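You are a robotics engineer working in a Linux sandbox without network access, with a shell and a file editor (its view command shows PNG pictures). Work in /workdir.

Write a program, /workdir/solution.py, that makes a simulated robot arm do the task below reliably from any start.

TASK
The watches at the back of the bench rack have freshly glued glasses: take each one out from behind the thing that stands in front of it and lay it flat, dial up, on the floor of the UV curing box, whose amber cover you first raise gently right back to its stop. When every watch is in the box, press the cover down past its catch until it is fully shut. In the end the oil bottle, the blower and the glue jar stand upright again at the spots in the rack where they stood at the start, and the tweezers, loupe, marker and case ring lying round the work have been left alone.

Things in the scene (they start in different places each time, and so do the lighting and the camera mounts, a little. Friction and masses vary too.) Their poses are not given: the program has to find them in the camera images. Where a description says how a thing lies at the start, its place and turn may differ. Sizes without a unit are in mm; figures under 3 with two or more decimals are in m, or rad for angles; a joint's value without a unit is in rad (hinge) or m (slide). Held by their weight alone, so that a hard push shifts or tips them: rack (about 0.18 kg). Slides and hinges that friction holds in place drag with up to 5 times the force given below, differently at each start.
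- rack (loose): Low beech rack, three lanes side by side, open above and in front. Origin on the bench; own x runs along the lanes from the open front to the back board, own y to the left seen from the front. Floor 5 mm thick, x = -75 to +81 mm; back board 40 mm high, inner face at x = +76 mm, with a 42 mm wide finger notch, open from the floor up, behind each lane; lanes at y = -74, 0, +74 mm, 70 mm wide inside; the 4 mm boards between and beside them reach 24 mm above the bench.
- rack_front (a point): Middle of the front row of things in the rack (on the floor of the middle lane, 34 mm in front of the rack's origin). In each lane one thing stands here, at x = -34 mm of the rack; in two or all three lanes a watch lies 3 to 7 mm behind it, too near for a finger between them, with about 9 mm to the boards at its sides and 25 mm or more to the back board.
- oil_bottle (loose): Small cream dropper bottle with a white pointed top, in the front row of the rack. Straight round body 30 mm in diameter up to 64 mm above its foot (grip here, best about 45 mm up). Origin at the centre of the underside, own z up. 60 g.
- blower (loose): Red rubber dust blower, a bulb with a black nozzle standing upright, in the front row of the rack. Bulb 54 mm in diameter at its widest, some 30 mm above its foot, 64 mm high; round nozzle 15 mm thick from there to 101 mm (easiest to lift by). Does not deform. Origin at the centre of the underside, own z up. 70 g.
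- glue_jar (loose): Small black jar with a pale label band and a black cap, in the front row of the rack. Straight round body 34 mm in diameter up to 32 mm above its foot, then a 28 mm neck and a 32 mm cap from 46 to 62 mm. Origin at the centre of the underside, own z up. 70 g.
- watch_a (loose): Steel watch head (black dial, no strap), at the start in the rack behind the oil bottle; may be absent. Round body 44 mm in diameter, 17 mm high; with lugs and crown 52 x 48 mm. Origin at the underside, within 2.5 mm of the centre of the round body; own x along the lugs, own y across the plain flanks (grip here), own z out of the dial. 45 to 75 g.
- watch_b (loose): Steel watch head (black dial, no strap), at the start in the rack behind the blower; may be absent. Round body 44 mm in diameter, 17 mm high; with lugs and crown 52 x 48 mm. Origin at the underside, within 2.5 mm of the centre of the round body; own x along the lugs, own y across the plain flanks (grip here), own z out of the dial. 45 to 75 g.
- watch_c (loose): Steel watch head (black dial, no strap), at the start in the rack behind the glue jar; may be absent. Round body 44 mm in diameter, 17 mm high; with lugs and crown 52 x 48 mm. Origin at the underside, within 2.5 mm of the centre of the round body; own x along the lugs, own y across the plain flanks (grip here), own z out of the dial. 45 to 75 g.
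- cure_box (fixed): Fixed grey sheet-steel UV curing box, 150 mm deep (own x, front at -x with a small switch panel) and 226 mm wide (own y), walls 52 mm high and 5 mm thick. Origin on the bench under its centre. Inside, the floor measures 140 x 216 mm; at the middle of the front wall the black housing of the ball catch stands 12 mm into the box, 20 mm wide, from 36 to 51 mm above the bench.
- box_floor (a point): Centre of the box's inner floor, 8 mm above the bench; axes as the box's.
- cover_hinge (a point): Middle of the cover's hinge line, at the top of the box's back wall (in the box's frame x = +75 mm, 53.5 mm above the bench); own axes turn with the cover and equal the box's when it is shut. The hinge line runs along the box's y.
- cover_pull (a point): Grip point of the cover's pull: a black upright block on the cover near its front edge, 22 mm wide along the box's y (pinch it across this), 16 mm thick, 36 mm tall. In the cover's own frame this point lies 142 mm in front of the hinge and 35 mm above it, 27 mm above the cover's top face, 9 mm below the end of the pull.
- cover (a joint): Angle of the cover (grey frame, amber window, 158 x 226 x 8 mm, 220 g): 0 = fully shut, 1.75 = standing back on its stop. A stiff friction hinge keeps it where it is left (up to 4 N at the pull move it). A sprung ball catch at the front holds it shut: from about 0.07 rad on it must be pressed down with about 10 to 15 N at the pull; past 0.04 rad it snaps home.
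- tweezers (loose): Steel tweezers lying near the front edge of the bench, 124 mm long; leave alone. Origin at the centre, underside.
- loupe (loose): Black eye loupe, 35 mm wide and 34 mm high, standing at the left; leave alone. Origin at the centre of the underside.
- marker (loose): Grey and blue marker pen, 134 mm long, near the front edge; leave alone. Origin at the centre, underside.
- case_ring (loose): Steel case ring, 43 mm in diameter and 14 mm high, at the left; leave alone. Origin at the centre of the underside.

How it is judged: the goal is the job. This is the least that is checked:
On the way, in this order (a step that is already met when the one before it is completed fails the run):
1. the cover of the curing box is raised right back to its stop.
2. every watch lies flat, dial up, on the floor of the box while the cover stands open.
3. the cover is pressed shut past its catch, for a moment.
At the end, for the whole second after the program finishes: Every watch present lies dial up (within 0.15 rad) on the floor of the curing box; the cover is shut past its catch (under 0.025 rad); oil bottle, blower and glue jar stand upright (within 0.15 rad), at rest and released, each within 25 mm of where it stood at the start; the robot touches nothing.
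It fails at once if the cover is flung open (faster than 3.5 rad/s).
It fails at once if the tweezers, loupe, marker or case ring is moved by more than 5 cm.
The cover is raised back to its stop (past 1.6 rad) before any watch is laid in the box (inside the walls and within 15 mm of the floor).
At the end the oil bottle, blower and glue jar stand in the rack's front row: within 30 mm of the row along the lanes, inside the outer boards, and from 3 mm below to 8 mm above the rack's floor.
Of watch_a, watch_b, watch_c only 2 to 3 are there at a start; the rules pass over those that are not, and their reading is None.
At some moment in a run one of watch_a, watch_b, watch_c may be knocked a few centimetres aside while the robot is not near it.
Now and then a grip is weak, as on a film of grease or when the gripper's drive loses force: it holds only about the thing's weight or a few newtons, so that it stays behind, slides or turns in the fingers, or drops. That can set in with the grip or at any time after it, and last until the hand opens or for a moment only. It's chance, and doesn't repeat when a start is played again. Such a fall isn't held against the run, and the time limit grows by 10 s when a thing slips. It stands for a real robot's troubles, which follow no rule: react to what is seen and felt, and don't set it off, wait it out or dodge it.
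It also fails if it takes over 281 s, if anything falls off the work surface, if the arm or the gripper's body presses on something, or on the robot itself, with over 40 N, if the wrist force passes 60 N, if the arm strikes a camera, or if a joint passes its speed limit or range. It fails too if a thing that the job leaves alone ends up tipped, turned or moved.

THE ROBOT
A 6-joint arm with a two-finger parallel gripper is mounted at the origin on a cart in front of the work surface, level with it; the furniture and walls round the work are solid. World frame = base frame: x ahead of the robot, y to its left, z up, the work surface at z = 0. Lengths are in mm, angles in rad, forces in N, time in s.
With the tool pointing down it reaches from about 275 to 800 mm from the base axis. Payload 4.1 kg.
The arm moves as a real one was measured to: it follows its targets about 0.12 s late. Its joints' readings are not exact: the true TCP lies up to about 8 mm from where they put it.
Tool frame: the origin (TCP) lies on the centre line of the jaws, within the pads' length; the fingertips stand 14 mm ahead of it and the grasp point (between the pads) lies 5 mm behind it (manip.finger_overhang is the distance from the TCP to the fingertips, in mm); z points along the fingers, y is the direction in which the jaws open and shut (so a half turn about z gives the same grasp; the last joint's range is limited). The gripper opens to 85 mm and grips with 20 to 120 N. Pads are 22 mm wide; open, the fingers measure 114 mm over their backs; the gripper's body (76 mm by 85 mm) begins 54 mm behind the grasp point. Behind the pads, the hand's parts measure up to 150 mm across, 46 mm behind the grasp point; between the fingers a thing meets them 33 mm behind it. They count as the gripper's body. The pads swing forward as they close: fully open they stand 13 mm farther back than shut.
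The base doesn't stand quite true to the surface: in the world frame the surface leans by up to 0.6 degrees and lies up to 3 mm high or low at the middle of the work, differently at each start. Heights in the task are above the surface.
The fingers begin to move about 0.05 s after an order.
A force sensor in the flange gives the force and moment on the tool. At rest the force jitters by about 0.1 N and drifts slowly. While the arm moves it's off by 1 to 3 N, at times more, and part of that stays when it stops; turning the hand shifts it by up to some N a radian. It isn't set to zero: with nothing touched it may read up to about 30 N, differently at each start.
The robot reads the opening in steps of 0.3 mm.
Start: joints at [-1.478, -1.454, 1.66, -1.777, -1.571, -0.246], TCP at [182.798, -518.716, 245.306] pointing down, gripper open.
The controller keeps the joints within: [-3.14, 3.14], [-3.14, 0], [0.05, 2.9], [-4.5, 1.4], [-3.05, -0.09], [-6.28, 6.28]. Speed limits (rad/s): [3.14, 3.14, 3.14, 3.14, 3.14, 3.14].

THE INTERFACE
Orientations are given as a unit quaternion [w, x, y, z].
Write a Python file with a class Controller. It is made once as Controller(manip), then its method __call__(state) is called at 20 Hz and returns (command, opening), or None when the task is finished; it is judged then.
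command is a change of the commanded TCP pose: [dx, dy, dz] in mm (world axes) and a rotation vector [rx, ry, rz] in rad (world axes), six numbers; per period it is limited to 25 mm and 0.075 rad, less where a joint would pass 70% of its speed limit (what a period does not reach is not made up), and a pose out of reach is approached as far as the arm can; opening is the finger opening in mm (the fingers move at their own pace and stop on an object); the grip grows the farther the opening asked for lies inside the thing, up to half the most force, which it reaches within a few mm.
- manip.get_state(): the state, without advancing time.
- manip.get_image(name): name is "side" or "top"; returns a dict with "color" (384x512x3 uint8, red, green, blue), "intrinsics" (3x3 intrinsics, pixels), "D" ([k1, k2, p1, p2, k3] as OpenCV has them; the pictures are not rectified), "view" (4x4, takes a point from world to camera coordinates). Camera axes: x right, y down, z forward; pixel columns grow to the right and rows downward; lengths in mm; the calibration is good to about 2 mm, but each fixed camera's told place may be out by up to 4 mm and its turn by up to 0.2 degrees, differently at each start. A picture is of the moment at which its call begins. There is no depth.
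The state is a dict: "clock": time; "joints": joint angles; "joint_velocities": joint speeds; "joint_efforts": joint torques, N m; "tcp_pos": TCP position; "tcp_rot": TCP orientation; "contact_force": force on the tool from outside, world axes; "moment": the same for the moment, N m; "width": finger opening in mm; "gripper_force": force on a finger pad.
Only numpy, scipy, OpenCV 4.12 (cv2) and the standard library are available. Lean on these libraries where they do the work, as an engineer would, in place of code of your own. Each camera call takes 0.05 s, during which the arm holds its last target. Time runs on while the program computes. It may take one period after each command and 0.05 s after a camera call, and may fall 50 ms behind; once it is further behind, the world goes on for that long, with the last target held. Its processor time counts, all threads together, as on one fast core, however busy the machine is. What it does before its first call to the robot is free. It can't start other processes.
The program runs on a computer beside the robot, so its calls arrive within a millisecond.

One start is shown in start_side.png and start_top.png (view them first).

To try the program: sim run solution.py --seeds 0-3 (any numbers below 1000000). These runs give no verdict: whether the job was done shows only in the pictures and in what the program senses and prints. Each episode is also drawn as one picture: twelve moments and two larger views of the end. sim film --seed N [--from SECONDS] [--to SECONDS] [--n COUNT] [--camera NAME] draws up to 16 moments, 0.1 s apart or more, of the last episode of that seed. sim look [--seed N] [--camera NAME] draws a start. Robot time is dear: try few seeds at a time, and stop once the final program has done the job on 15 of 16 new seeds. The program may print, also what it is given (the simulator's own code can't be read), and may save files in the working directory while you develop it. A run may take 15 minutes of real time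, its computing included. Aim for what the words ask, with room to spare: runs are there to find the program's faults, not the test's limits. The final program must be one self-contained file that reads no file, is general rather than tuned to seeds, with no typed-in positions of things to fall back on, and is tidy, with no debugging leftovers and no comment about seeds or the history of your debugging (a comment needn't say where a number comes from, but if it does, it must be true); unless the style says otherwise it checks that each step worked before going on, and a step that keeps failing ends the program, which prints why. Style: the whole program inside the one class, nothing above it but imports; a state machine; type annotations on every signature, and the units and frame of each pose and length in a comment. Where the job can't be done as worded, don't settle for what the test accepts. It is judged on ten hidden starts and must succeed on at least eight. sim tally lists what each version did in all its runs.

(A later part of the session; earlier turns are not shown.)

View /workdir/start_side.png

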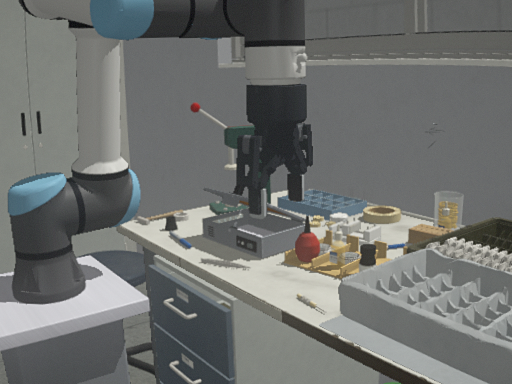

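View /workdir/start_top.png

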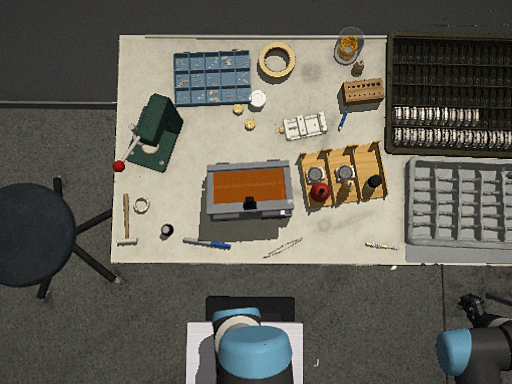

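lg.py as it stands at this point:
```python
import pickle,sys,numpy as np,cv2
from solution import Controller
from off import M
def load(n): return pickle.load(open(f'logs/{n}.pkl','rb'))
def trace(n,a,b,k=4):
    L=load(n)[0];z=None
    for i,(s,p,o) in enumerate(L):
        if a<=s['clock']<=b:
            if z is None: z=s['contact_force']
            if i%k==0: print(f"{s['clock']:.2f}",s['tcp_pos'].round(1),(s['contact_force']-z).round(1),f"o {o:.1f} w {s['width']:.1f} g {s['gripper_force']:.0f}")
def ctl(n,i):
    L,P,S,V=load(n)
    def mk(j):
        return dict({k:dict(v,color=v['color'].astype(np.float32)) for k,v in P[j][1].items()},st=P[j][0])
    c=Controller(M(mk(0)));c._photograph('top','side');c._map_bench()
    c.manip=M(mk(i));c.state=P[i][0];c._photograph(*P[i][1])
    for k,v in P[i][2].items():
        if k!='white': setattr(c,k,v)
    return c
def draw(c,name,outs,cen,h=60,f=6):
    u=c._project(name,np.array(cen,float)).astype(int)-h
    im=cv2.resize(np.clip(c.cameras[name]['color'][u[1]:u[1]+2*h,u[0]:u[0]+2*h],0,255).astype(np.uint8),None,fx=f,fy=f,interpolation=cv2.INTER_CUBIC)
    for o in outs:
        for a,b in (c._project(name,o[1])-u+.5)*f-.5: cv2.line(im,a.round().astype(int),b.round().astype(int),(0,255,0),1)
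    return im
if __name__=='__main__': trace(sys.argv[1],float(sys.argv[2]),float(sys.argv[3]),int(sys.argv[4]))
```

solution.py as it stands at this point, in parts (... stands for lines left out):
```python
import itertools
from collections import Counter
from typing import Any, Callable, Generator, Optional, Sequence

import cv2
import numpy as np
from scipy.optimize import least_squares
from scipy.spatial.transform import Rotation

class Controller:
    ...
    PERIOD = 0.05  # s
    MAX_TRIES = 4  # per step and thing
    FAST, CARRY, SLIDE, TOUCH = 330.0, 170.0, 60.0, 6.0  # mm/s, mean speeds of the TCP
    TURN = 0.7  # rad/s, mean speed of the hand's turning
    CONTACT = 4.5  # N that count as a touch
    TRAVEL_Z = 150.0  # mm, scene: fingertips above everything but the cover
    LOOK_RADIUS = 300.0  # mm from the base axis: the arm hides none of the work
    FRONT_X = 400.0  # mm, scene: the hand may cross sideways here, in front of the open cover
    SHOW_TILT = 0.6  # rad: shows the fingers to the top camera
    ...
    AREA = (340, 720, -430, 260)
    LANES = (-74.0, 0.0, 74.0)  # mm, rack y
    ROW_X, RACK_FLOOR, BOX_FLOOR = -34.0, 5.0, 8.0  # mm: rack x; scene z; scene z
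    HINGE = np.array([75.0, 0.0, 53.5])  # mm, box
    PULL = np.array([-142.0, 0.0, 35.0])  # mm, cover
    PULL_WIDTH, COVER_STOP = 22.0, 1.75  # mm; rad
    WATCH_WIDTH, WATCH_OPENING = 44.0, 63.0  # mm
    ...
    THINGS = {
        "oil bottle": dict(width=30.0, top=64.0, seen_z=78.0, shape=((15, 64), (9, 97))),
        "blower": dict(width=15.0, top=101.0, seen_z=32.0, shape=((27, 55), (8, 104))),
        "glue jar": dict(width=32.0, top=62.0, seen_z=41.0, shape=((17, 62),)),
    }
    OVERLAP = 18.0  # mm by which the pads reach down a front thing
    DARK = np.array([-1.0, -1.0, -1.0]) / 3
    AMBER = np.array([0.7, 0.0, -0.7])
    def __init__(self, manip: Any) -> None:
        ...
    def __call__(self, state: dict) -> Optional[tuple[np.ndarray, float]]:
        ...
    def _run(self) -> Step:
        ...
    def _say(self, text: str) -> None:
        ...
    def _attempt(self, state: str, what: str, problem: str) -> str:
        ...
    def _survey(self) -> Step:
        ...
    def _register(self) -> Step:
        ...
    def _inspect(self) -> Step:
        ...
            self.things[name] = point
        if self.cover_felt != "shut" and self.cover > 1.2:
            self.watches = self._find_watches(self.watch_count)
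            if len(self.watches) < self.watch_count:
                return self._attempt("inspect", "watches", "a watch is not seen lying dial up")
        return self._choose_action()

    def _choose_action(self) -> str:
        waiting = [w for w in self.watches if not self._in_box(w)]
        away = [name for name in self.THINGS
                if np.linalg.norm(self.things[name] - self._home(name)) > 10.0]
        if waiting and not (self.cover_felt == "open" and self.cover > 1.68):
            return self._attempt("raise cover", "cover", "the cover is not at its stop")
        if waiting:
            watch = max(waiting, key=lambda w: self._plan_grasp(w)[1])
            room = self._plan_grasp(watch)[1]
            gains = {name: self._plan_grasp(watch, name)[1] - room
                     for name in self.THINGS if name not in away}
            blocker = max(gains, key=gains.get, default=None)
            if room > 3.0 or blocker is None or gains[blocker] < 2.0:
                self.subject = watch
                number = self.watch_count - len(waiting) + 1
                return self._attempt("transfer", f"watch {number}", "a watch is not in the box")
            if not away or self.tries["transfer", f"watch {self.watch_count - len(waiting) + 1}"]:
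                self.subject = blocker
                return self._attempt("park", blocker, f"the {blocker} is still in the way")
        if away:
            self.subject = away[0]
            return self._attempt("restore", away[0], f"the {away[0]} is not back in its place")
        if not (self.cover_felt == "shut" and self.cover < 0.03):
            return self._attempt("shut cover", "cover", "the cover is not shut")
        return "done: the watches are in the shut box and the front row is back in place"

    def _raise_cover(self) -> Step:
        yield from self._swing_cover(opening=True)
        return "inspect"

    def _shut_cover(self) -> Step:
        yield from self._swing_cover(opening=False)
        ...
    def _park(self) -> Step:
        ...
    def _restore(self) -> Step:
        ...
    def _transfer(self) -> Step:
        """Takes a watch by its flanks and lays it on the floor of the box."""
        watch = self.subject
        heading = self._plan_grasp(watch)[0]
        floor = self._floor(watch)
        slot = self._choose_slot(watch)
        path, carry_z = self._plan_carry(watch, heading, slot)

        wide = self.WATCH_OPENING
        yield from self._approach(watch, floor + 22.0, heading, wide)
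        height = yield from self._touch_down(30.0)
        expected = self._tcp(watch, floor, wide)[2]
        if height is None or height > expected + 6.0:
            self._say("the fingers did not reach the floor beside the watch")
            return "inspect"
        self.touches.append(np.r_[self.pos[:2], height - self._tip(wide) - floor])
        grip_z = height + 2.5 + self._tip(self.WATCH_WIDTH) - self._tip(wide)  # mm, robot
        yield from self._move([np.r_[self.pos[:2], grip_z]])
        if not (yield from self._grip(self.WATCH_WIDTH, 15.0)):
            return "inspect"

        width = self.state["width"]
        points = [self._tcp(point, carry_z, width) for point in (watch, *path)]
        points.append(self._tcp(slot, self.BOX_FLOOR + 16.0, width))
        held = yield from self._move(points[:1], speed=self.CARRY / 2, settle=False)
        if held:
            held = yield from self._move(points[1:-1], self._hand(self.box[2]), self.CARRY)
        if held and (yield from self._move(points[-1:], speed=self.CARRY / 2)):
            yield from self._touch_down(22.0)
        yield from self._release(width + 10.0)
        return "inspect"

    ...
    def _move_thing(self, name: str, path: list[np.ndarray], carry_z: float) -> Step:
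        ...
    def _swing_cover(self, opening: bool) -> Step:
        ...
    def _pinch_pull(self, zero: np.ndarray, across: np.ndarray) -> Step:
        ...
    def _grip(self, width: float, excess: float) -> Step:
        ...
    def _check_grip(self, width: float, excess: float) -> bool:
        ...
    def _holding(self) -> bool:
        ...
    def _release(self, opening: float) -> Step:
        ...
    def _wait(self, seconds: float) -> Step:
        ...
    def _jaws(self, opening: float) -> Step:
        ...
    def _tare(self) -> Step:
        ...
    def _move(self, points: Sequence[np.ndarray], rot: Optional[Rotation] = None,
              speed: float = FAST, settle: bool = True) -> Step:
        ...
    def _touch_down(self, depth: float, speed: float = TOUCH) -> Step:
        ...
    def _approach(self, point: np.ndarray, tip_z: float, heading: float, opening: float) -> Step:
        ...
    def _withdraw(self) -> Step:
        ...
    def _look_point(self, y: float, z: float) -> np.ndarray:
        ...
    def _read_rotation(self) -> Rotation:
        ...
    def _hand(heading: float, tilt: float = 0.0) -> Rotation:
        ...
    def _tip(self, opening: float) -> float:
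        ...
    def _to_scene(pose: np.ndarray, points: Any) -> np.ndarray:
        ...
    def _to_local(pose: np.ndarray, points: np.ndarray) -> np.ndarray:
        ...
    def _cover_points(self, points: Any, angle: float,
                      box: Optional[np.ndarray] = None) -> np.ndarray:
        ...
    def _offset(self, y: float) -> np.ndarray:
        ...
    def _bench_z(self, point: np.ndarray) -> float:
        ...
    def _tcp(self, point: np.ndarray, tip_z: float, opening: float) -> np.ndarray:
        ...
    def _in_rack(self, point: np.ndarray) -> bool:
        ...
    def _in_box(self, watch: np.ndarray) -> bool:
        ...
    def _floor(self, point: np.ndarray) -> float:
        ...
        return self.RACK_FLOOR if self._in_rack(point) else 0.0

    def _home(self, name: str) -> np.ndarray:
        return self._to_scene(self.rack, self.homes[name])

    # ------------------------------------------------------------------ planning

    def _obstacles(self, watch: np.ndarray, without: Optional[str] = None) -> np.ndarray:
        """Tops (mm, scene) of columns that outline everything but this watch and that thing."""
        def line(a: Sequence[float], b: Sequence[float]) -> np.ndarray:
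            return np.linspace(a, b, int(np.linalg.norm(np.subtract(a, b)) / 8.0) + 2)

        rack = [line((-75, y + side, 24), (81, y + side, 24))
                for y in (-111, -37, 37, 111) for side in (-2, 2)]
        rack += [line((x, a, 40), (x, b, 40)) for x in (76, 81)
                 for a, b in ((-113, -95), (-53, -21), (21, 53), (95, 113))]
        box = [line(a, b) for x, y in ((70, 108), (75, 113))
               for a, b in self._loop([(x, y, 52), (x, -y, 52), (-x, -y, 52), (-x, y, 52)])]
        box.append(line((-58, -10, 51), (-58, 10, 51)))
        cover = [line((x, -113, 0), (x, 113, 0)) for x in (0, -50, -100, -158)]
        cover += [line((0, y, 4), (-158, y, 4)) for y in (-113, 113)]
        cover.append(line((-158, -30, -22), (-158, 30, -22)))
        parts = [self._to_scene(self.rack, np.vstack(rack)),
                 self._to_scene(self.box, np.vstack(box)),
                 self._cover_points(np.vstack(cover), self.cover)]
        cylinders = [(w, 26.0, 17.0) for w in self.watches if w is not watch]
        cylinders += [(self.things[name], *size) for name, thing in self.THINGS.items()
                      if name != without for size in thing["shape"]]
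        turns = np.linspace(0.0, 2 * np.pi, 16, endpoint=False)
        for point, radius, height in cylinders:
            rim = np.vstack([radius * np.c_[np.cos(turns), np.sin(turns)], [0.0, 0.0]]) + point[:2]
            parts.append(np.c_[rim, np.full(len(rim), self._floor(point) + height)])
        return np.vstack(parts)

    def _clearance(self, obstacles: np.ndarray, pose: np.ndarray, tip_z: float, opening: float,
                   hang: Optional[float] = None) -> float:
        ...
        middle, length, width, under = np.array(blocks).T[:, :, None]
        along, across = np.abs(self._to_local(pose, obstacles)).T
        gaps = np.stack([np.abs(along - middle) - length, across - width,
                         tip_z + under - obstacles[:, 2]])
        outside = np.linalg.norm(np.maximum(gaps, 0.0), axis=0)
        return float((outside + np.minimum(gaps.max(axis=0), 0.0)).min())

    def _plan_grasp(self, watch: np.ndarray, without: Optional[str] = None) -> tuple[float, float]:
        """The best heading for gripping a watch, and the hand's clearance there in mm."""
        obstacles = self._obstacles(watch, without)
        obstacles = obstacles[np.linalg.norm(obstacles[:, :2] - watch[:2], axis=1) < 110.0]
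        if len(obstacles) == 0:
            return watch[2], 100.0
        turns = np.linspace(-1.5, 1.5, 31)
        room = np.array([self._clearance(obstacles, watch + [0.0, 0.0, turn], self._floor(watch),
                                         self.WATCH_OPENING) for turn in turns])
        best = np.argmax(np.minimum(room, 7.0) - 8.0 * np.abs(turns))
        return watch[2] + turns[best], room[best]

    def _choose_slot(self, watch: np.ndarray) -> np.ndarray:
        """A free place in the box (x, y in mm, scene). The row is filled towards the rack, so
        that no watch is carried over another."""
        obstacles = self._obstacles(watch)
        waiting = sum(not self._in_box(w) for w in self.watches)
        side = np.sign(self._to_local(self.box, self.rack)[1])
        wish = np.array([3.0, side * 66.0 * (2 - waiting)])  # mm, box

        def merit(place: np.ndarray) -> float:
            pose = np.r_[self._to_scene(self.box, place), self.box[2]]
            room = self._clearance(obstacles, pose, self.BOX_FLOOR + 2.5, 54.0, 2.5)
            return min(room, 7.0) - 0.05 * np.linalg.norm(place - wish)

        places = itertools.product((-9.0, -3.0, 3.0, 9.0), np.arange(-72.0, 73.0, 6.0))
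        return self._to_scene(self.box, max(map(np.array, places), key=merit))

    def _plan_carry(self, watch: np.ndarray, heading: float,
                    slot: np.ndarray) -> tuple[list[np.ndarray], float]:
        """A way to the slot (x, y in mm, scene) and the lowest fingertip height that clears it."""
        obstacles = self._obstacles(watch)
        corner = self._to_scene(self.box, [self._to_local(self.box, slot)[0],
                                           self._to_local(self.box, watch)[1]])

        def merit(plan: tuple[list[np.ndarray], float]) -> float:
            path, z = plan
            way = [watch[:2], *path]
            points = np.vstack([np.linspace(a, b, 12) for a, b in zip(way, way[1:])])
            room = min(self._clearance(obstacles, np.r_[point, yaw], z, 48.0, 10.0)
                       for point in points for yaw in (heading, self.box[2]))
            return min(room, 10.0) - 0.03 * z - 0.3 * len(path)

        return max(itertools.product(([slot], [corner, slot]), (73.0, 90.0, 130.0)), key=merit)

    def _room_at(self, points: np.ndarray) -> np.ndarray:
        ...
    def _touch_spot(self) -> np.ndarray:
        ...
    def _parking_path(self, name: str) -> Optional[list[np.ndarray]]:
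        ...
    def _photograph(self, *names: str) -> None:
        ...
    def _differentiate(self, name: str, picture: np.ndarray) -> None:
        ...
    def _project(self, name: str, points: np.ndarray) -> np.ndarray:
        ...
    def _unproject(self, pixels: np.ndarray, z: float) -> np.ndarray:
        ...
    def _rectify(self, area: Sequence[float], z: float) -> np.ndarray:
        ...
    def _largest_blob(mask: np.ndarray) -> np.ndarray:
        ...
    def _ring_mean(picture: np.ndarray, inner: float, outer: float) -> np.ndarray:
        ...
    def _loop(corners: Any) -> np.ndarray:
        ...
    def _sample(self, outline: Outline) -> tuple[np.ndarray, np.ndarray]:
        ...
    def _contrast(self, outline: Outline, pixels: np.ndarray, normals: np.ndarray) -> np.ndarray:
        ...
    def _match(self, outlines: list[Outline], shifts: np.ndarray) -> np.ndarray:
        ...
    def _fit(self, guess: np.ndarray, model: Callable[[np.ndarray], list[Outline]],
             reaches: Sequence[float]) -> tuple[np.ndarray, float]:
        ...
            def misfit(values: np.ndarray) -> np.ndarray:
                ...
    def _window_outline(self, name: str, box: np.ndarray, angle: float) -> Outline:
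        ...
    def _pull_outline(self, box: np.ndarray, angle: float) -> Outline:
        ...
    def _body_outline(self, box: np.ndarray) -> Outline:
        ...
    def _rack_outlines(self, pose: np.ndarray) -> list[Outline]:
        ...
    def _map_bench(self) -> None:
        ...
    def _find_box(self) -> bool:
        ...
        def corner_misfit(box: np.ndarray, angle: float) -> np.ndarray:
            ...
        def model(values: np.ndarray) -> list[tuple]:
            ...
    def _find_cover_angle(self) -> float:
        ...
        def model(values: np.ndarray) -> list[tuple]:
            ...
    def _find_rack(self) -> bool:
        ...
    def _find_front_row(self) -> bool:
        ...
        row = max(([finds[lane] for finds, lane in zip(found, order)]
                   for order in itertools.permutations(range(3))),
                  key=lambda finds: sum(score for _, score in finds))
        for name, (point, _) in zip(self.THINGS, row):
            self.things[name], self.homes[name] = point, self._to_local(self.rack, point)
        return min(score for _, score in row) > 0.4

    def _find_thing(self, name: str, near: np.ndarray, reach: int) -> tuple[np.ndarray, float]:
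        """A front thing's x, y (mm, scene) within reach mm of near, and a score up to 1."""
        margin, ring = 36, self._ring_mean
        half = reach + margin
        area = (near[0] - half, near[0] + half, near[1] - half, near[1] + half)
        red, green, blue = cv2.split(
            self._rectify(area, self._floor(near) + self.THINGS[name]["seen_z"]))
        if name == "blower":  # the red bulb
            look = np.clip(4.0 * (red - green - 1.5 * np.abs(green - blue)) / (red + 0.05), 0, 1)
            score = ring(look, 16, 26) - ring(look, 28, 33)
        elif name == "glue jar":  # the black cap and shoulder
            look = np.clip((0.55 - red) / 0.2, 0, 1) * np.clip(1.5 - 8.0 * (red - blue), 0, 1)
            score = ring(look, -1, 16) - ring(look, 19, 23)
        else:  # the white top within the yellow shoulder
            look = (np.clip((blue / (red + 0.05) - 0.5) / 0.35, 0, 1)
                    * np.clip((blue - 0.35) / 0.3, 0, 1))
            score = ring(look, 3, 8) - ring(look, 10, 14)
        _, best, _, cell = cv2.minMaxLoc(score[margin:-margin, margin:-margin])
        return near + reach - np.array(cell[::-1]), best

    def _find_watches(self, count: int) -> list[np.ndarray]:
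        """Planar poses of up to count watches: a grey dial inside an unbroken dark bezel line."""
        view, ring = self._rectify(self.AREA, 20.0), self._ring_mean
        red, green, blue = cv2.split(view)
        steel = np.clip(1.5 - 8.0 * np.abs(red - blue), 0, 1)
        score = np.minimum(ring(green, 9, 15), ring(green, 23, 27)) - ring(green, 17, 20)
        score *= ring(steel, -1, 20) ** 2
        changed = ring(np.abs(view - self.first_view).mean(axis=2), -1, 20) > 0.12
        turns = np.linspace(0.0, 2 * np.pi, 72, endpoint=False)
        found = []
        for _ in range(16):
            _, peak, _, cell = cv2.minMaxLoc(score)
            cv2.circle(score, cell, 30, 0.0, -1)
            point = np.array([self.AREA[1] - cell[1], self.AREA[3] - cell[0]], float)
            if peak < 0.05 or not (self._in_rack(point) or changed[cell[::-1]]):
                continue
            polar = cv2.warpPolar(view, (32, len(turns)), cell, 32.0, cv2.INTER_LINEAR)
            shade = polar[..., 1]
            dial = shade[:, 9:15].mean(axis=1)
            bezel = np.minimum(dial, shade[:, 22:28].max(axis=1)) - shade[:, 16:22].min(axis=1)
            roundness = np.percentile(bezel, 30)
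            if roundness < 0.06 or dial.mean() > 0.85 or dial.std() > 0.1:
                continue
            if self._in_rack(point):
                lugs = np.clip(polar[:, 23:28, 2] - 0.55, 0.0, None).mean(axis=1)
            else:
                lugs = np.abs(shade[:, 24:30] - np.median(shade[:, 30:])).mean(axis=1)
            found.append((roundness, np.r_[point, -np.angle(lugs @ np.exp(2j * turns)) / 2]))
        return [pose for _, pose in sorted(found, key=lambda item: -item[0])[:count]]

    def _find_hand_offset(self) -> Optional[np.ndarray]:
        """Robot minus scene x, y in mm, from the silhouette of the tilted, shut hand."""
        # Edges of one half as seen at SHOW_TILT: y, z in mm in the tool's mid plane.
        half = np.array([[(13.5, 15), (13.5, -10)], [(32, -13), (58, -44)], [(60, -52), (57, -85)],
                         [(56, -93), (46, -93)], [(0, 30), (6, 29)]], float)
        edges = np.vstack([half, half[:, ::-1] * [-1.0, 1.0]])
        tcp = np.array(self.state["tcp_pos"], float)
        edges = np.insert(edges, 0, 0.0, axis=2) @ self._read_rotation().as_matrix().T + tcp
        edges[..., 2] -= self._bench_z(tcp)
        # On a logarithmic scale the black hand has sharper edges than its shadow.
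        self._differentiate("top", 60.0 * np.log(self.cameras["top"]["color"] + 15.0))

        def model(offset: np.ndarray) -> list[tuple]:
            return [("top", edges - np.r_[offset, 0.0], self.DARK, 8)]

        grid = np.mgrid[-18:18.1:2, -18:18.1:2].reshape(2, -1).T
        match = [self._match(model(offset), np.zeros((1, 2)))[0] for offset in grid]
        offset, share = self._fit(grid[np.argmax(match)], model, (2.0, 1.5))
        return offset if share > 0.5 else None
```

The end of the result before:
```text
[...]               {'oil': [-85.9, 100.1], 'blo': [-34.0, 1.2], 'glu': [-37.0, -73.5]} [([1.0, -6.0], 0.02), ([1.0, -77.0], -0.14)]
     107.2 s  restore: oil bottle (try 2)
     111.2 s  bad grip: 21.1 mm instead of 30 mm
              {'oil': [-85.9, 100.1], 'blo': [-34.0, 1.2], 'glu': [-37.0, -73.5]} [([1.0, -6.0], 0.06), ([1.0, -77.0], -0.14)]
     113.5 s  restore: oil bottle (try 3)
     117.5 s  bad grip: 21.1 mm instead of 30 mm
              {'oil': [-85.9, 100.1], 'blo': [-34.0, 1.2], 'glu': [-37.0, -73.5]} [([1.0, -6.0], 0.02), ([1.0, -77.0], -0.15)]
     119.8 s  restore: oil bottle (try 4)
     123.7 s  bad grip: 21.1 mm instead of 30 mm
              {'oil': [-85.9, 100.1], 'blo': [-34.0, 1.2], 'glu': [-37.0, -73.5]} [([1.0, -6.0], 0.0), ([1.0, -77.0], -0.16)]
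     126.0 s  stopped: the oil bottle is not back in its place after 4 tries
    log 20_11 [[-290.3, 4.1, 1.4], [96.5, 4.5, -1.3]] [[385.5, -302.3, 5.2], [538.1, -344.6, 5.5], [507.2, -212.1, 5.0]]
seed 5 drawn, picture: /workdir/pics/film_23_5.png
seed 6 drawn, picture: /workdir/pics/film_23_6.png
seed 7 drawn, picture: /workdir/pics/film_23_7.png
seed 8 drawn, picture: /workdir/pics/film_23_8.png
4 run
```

```bash
cd /workdir; cat > zo.py <<'E'
from lg import *
T=[]
for a in sys.argv[1:]:
    n,i=a.split(':');c=ctl(n,int(i));x,y=c.rack[:2].round()
    o=np.clip(c._rectify((x-160,x+95,y-140,y+140),20)*190,0,255).astype(np.uint8)
    T.append(cv2.resize(o,None,fx=2.2,fy=2.2,interpolation=cv2.INTER_CUBIC))
while len(T)%3:T.append(T[0]*0)
cv2.imwrite('z.png',np.vstack([np.hstack(T[i:i+3]) for i in range(0,len(T),3)])[...,::-1])
E
python3 zo.py 133_751:7 322_865:10 20_11:7 183_606:3 183_606:4 183_606:6; python3 lg.py 183_606 64.5 67.3 4;  python3 lg.py 133_751 49 58 5
```

View /workdir/z.png

```text
64.63 [415.3  75.3 164.3] [-0.4 -1.6  0.1] o 63.0 w 63.0 g 0
64.83 [456.2  76.2 164.8] [ 2.4 -0.7 -0.8] o 63.0 w 63.0 g 0
65.03 [494.6  76.2 164.8] [ 2.7 -0.4  0.1] o 63.0 w 63.0 g 0
65.23 [503.9  76.2 157. ] [ 1.1 -0.8  1.4] o 63.0 w 63.0 g 0
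65.43 [504.4  76.2 117.8] [ 1.7 -0.7  1.3] o 63.0 w 63.0 g 0
65.63 [504.2  76.2  68.9] [ 2.7 -1.  -0.9] o 63.0 w 63.0 g 0
65.83 [503.7  76.3  43.6] [ 1.6 -1.3 -0.9] o 63.0 w 63.0 g 0
66.03 [503.9  76.3  41.9] [ 1.2 -0.9 -0. ] o 63.0 w 63.0 g 0
66.23 [504.   76.3  41.8] [ 1.3 -1.  -0.2] o 63.0 w 63.0 g 0
66.43 [504.   76.3  41.3] [ 1.5 -1.4 -0. ] o 63.0 w 63.0 g 0
66.63 [504.   76.3  40.1] [ 1.3 -1.2 -0.4] o 63.0 w 63.0 g 0
66.83 [504.   76.3  38.9] [ 1.4 -0.5  0.2] o 63.0 w 63.0 g 0
67.03 [504.1  76.2  38.5] [-0.4 -0.9  4.9] o 63.0 w 63.0 g 2
67.23 [503.8  76.3  41.9] [ 2.2 -1.4 -1.3] o 63.0 w 63.0 g 0
49.01 [ 597.8 -229.8   22.9] [0. 0. 0.] o 35.0 w 42.1 g 60
49.26 [ 597.5 -229.7   26.2] [ 0.9  0.1 -6.4] o 35.0 w 42.1 g 61
49.51 [ 597.5 -229.7   45. ] [ 1.2 -0.8 -5.8] o 35.0 w 42.1 g 61
49.76 [ 597.6 -229.7   73.8] [-0.   0.  -5.4] o 35.0 w 42.1 g 61
50.01 [ 597.6 -229.7  105. ] [ 1.3 -0.3 -5.6] o 35.0 w 42.1 g 61
50.26 [ 597.7 -229.7  131. ] [ 0.8 -0.2 -5.7] o 35.0 w 42.1 g 61
50.51 [ 597.6 -229.8  144.1] [ 1.1 -0.2 -5.7] o 35.0 w 42.1 g 61
50.76 [ 573.9 -228.3  144.9] [ 2.9 -0.5 -5.5] o 35.0 w 42.1 g 61
51.01 [ 518.9 -225.   145. ] [ 0.8 -0.3 -6.6] o 35.0 w 42.1 g 61
51.26 [ 495.2 -212.3  144.8] [-0.3 -0.9 -5.9] o 35.0 w 42.1 g 61
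51.51 [ 496.6 -177.3  144.7] [ 1.2 -0.5 -6.4] o 35.0 w 42.1 g 61
51.76 [ 499.9 -125.2  144.7] [ 1.3 -0.3 -5.9] o 35.0 w 42.1 g 61
52.01 [503.6 -64.  144.7] [ 0.9 -0.9 -6.1] o 35.0 w 42.1 g 61
52.26 [507.3  -1.6 144.6] [ 0.9 -1.2 -5.5] o 35.0 w 42.1 g 61
52.51 [510.6  53.9 144.6] [ 1.  -0.9 -5.6] o 35.0 w 42.1 g 61
52.76 [512.9  94.5 144.6] [ 0.1 -0.2 -6.3] o 35.0 w 42.1 g 61
53.01 [513.9 112.3 144.5] [ 1.  -0.3 -6.1] o 35.0 w 42.1 g 61
53.26 [514.  113.4 144.5] [ 1.5 -0.5 -5.5] o 35.0 w 42.1 g 61
53.51 [514.  113.4 140.1] [ 1.  -0.9 -5.1] o 35.0 w 42.1 g 61
53.76 [514.1 113.4 119.3] [ 1.4 -0.1 -4.8] o 35.0 w 42.1 g 61
54.01 [514.1 113.4  89.1] [ 1.2 -0.5 -5.6] o 35.0 w 42.1 g 61
54.26 [514.  113.4  59.6] [ 1.2 -0.9 -6. ] o 35.0 w 42.1 g 61
54.51 [513.9 113.4  41.3] [ 1.9 -0.1 -5.8] o 35.0 w 42.1 g 61
54.76 [513.9 113.4  38.6] [ 1.8 -0.3 -5.8] o 35.0 w 42.1 g 61
55.01 [514.  113.4  38.5] [ 1.5 -0.1 -5.6] o 35.0 w 42.1 g 61
55.26 [514.  113.4  37.4] [ 1.5 -0.5 -5.9] o 35.0 w 42.1 g 61
55.51 [514.  113.4  35.9] [ 1.7 -0.5 -5.3] o 35.0 w 42.1 g 61
55.76 [514.  113.4  34.4] [ 1.4 -0.3 -5.8] o 35.0 w 42.1 g 61
56.01 [513.9 113.4  32.9] [ 1.2 -0.1 -5.4] o 35.0 w 42.1 g 61
56.26 [513.9 113.4  31.4] [ 1.2 -0.8 -5.6] o 35.0 w 42.1 g 61
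56.51 [513.9 113.4  29.9] [ 1.  -0.3 -5.5] o 35.0 w 42.1 g 61
56.76 [514.  113.4  28.4] [ 0.9 -0.9 -2.7] o 35.0 w 42.1 g 61
57.01 [514.  113.4  28.6] [ 1.7 -0.3 -5.5] o 41.0 w 42.1 g 61
57.26 [514.  113.4  28.7] [ 1.5 -0.2 -5. ] o 52.1 w 49.9 g 0
57.51 [514.  113.4  28.8] [ 1.4 -0.2 -5.3] o 52.1 w 52.2 g 0
57.76 [513.8 113.3  53.1] [ 0.6 -0.1 -6. ] o 52.1 w 52.2 g 0
```

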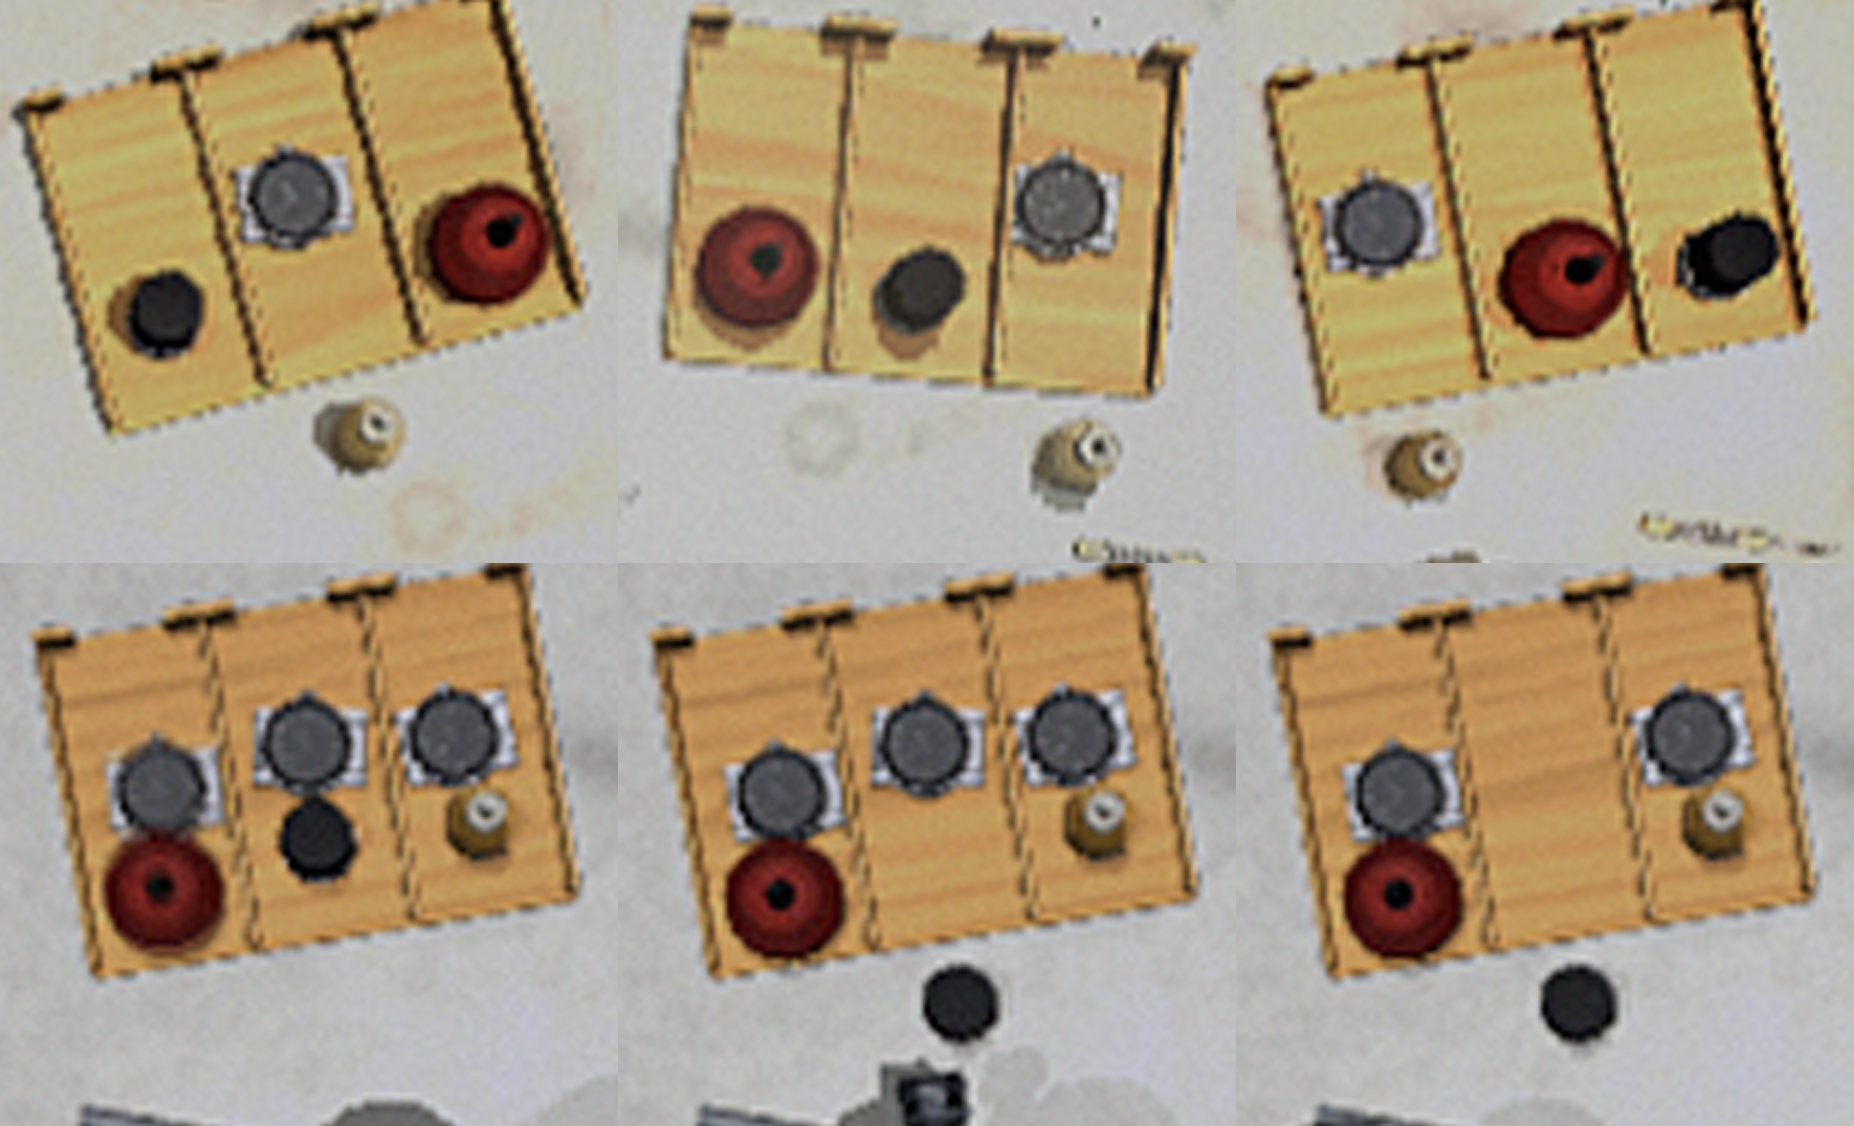

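```bash
cd /workdir; python3 - <<'E'
s=open('solution.py').read()
a=s.index('        # Edges of one half as seen');b=s.index('        edges[..., 2] -= self._bench_z')
s=s[:a]+'''        # Edges of one half of the hand in mm, tool frame: fingertip, finger, shoulder, knuckle.
        half = np.array(self.HALF)
        edges = np.vstack([half, half[:, ::-1] * [1.0, -1.0, 1.0]])
        tcp = np.array(self.state["tcp_pos"], float)
        edges = edges @ self._read_rotation().as_matrix().T + tcp
'''+s[b:]
open('solution.py','w').write(s)
E
cat > cal.py <<'E'
from lg import *
import glob,os
np.set_printoptions(precision=1,suppress=True)
def half(t,dz):
    h=np.array([[(0,0,30),(0,6,29)],[(0,13.5,15),(0,13.5,-10)],[(0,32,-13),(0,58,-44)],[(0,60,-52),(0,57,-85)],[(0,56,-93),(0,46,-93)]],float)
    h[...,2]+=dz
    x=np.array(t)[:,None];h[...,0]+=x;h[...,2]-=x/np.tan(.54);return h
R=[]
for f in sorted(glob.glob('logs/*.pkl')):
    n=os.path.basename(f)[:-4];L,P,S,V=load(n)
    if len(P)<5: continue
    # pinch truth
    i=next(i for i,(s,p,o) in enumerate(L) if o==15.0 and s['clock']>12 and s['gripper_force']>30);c=ctl(n,2)
    pull=c._cover_points(c.PULL,c.cover);d=L[i][0]['tcp_pos'][:2]-pull[:2]
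    # placement truth
    ex=[]
    for j in range(4,len(P)):
        nxt=P[j+1][2] if j+1<len(P) else V
        act=[t for tt,t in S if P[j-1][0]['clock']-1<=tt<P[j][0]['clock']-3 and (t.startswith('park') or t.startswith('restore'))]
        for k in('blower','glue jar'):
            if act and k in act[-1]:
                r=[s for s,p,o in L if s['clock']<P[j][0]['clock'] and s['gripper_force']>30][-1]
                ex.append(r['tcp_pos'][:2]-ctl(n,j)._find_thing(k,P[j][2]['things'][k],10)[0])
    R.append((n,[ctl(n,1),c],d,np.mean(ex,0),c.box[2],c.rack[2]))
for t,dz in (([0,0,0,0,0],0),([9,0,15,0,-8],0),([9,5,15,5,0],4),([11,8,18,8,0],4)):
    print(t,dz);Controller.HALF=half(t,dz)
    for n,cs,d,e,yb,yr in R:
        o=[c._find_hand_offset() for c in cs]
        print('  ',n,'box y %.0f'%cs[0].box[1],'rack y %.0f'%cs[0].rack[1],*o,'  box yerr %.1f  rack xerr %.1f'%((o[1]-d)@[-np.sin(yb),np.cos(yb)],(o[0]-e)@[np.cos(yr),np.sin(yr)]))
E
python3 cal.py
```

```text
[0, 0, 0, 0, 0] 0
   133_751 box y 116 rack y -163 [ 4.6 -2.7] [ 4.4 -2.1]   box yerr -1.6  rack xerr -0.9
   183_606 box y -288 rack y 14 [ 3.  -3.8] [1.9 1. ]   box yerr 6.2  rack xerr 0.2
   20_11 box y 97 rack y -290 [4.1 1.4] [ 4.5 -1.3]   box yerr -2.1  rack xerr 0.4
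   310_14 box y -227 rack y 45 [4.6 0.7] [2.5 2. ]   box yerr 2.2  rack xerr -1.7
   322_865 box y 6 rack y -269 [1.3 1.9] [ 2.7 -1.8]   box yerr -1.3  rack xerr -1.9
[9, 0, 15, 0, -8] 0
   133_751 box y 116 rack y -163 [ 5.2 -3.3] [ 4.7 -1.2]   box yerr -0.6  rack xerr -0.5
   183_606 box y -288 rack y 14 [ 3.4 -3.5] [ 2.1 -2.9]   box yerr 2.3  rack xerr 0.6
   20_11 box y 97 rack y -290 [ 4.4 -1.8] [ 5.1 -0.7]   box yerr -1.4  rack xerr 0.2
   310_14 box y -227 rack y 45 [5.  0.8] [3.  0.7]   box yerr 0.8  rack xerr -1.3
   322_865 box y 6 rack y -269 [ 1.7 -0.5] [ 3.4 -1.6]   box yerr -1.1  rack xerr -1.3
[9, 5, 15, 5, 0] 4
   133_751 box y 116 rack y -163 [ 7.2 -3.8] [ 6.8 -0.7]   box yerr 0.0  rack xerr 1.4
   183_606 box y -288 rack y 14 [ 5.3 -3.3] [ 4.2 -3. ]   box yerr 2.3  rack xerr 2.6
   20_11 box y 97 rack y -290 [ 6.6 -2.1] [ 7.2 -0.3]   box yerr -0.9  rack xerr 2.3
   310_14 box y -227 rack y 45 [6.9 1.2] [5.  0.2]   box yerr 0.4  rack xerr 0.6
   322_865 box y 6 rack y -269 [ 3.6 -0.7] [ 5.5 -1.2]   box yerr -0.9  rack xerr 0.6
[11, 8, 18, 8, 0] 4
   133_751 box y 116 rack y -163 [ 7.4 -4.3] [6.9 0. ]   box yerr 0.7  rack xerr 1.4
   183_606 box y -288 rack y 14 [ 5.3 -3. ] [ 4.2 -4.2]   box yerr 1.2  rack xerr 2.6
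   20_11 box y 97 rack y -290 [ 6.7 -3.2] [7.3 0.4]   box yerr -0.2  rack xerr 2.2
   310_14 box y -227 rack y 45 [7.  1.6] [ 5.1 -0.7]   box yerr -0.5  rack xerr 0.7
   322_865 box y 6 rack y -269 [ 3.8 -1.7] [ 5.7 -0.9]   box yerr -0.6  rack xerr 0.8
```

```bash
cd /workdir; python3 - <<'E'
s=open('solution.py').read()
def rep(a,b):
    global s
    assert s.count(a)==1,a
    s=s.replace(a,b)
def span(a,b,t):
    global s
    i=s.index(a);j=s.index(b,i);s=s[:i]+t+s[j:]
rep('''        # Edges of one half of the hand in mm, tool frame: fingertip, finger, shoulder, knuckle.
        half = np.array(self.HALF)
''','''        # Edges of one half of the hand in mm, tool frame: fingertip, finger, shoulder, knuckle.
        half = np.array([[(11, 0, 13), (11, 6, 12)], [(8, 13.5, 3), (8, 13.5, -22)],
                         [(18, 32, -42), (18, 58, -73)], [(8, 60, -64), (8, 57, -97)],
                         [(0, 56, -92), (0, 46, -92)]])
''')
span('    def _find_thing(','    def _find_watches','''    def _find_thing(self, name: str, near: np.ndarray, reach: int) -> tuple[np.ndarray, float]:
        """A front thing's x, y (mm, scene) within reach mm of near, and a score up to 1."""
        margin, ring = 36, self._ring_mean
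        half = reach + margin
        area = (near[0] - half, near[0] + half, near[1] - half, near[1] + half)
        shifts = np.moveaxis(half - np.indices((2 * half + 1, 2 * half + 1)), 0, -1)
        floor = self._floor(near)
        red, green, blue = cv2.split(self._rectify(area, floor + self.THINGS[name]["seen_z"]))
        if name == "blower":  # the red bulb
            look = np.clip(4.0 * (red - green - 1.5 * np.abs(green - blue)) / (red + 0.05), 0, 1)
            score = ring(look, 16, 26) - ring(look, 28, 33)
        elif name == "glue jar":  # the black cap and shoulder
            look = np.clip((0.55 - red) / 0.2, 0, 1) * np.clip(1.5 - 8.0 * (red - blue), 0, 1)
            score = ring(look, -1, 16) - ring(look, 19, 23)
        else:  # in the rack the white top stands out, on the bench the yellow body round it
            look = (np.clip((blue / (red + 0.05) - 0.5) / 0.35, 0, 1)
                    * np.clip((blue - 0.35) / 0.3, 0, 1))
            top = ring(look, 3, 8)
            red, _, blue = cv2.split(self._rectify(area, floor + 38.0))
            yellow = np.clip(((red - blue) / (red + 0.05) - 0.08) / 0.15, 0, 1)
            body = ring(yellow, -1, 15) - ring(yellow, 20, 24) + 0.4 * (top - 0.3)
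            x = self._to_local(self.rack, near + shifts)[..., 0]
            score = np.where(x > -80.0, top - ring(look, 10, 14), body)
        score = (score - 0.002 * np.linalg.norm(shifts, axis=2))[margin:-margin, margin:-margin]
        _, best, _, cell = cv2.minMaxLoc(score)
        return near + reach - np.array(cell[::-1]), best

''')
span('    def _choose_action(','    def _raise_cover','''    def _choose_action(self) -> str:
        waiting = [w for w in self.watches if not self._in_box(w)]
        if waiting and not (self.cover_felt == "open" and self.cover > 1.68):
            return self._attempt("raise cover", "cover", "the cover is not at its stop")
        blocker = None
        if waiting:
            watch = max(waiting, key=lambda w: self._plan_grasp(w, self.THINGS)[1])
            blocker = self._find_blocker(watch)
            if blocker is None:
                self.subject = watch
                number = self.watch_count - len(waiting) + 1
                return self._attempt("transfer", f"watch {number}", "a watch is not in the box")
        for name in self.THINGS:
            home = self._home(name)
            if (np.linalg.norm(self.things[name] - home) > 10.0
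                    and all(np.linalg.norm(w[:2] - home) > 72.0 for w in waiting)):
                self.subject = name
                return self._attempt("restore", name, f"the {name} is not back in its place")
        if blocker is not None:
            self.subject = blocker
            return self._attempt("park", blocker, f"the {blocker} is still in the way")
        if not (self.cover_felt == "shut" and self.cover < 0.03):
            return self._attempt("shut cover", "cover", "the cover is not shut")
        return "done: the watches are in the shut box and the front row is back in place"

''')
rep('self._plan_grasp(watch)[0]','self._plan_grasp(watch, self.THINGS)[0]')
rep('''    def _obstacles(self, watch: np.ndarray, without: Optional[str] = None) -> np.ndarray:
        """Tops (mm, scene) of columns that outline everything but this watch and that thing."""''','''    def _obstacles(self, watch: np.ndarray, things: Iterable[str]) -> np.ndarray:
        """Tops (mm, scene) of columns that stand for the rack, the box, the cover, the watches
        other than this one, and these front things."""''')
span('        cylinders += [(self.things','        return np.vstack(parts)','''        cylinders += [(self.things[name], *size)
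                      for name in things for size in self.THINGS[name]["shape"]]
        turns = np.linspace(0.0, 2 * np.pi, 16, endpoint=False)
        disc = np.kron([[1.0], [0.6], [0.2]], np.c_[np.cos(turns), np.sin(turns)])
        for point, radius, height in cylinders:
            top = np.full(len(disc), self._floor(point) + height)
            parts.append(np.c_[point[:2] + radius * disc, top])
''')
rep("without: Optional[str] = None) -> tuple[float, float]:","things: Iterable[str]) -> tuple[float, float]:")
rep('''        """The best heading for gripping a watch, and the hand's clearance there in mm."""
        obstacles = self._obstacles(watch, without)''','''        """The best heading for gripping a watch with these front things standing where they do,
        and the hand's clearance there in mm."""
        obstacles = self._obstacles(watch, things)''')
s=s.replace("self._obstacles(watch)","self._obstacles(watch, self.THINGS)")
rep('''    def _choose_slot(''','''    def _find_blocker(self, watch: np.ndarray) -> Optional[str]:
        """The front thing that keeps the hand from gripping this watch, if there is one."""
        if self._plan_grasp(watch, self.THINGS)[1] > 3.0:
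            return None
        heading, free = self._plan_grasp(watch, ())
        pose = np.r_[watch[:2], heading]
        room = {name: self._clearance(self._obstacles(watch, (name,)), pose, self._floor(watch),
                                      self.WATCH_OPENING) for name in self.THINGS}
        name = min(room, key=room.get)
        return name if room[name] < min(3.0, free - 0.1) else None

    def _choose_slot(''')
rep("Generator, Optional","Generator, Iterable, Optional")
open('solution.py','w').write(s)
E
cat > chk.py <<'E'
from lg import *
import glob,os
np.set_printoptions(precision=1,suppress=True)
T=[]
for f in sorted(glob.glob('logs/*.pkl')):
    n=os.path.basename(f)[:-4];L,P,S,V=load(n)
    for i in range(3,len(P)):
        c=ctl(n,i);near=c.things['oil bottle']
        if not c._in_rack(near):
            p,s=c._find_thing('oil bottle',near,45);print(n,i,c._to_local(c.rack,near),c._to_local(c.rack,p),round(s,2))
    c=ctl(n,len(P)-2)
    for w in c._find_watches(3):
        if c._in_box(w): T.append(cv2.resize(np.clip(c._rectify((w[0]-40,w[0]+40,w[1]-40,w[1]+40),20)*190,0,255).astype(np.uint8),None,fx=4,fy=4,interpolation=cv2.INTER_CUBIC))
cv2.imwrite('z.png',np.vstack([np.hstack(T[:5]),np.hstack(T[5:10])])[...,::-1])
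c=ctl('183_606',6);c.cover_felt='open';c.watch_count=3;print(c._choose_action(),c.subject)
E
python3 chk.py; python3 off.py | cut -c1-250 | grep -v True
```

```bash
cd /workdir; python3 chk.py >/dev/null; cp z.png z1.png
```

View /workdir/z1.png

```text
133_751 7 [-105.     2.2] [-105.7    3.4] 0.94
133_751 8 [-87.8  12. ] [-105.7    3.4] 0.91
133_751 9 [-88.   12.2] [-105.8    3.5] 0.91
133_751 10 [-88.   12.1] [-105.8    3.5] 0.91
133_751 11 [-88.   12.1] [-105.8    3.5] 0.91
133_751 12 [-88.   12.1] [-105.8    3.5] 0.91
20_11 7 [-105.    77.3] [-104.8   78.3] 0.89
20_11 8 [-85.7  94.1] [-104.8   78.2] 0.85
20_11 9 [-85.9  94. ] [-96.7  73.6] 0.71
20_11 10 [-85.9 100.1] [-96.7  73.6] 0.71
20_11 11 [-85.9 100.1] [-96.7  73.6] 0.71
20_11 12 [-85.9 100.1] [-96.8  73.6] 0.71
310_14 10 [-105.   -75.9] [-107.  -76.] 0.89
310_14 11 [-108.   -75.9] [-107.   -75.9] 0.89
322_865 10 [-105.   -75.2] [-106.1  -74.2] 0.92
322_865 11 [-90.3 -57.9] [-106.   -74.2] 0.89
322_865 12 [-90.4 -57.9] [-97.8 -77.5] 0.68
322_865 13 [-90.2 -47.7] [-97.9 -77.4] 0.67
322_865 14 [-90.2 -47.7] [-97.9 -77.4] 0.67
322_865 15 [-90.3 -47.7] [-97.9 -77.4] 0.67
  68.9 s  restore: glue jar
restore glue jar
   0.0 s  park: glue jar
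Traceback (most recent call last):
  File "/workdir/off.py", line 19, in <module>
    h,r=c._plan_grasp(w);sl=c._choose_slot(w);pa,z=c._plan_carry(w,h,sl)
        ~~~~~~~~~~~~~^^^
TypeError: Controller._plan_grasp() missing 1 required positional argument: 'things'
```

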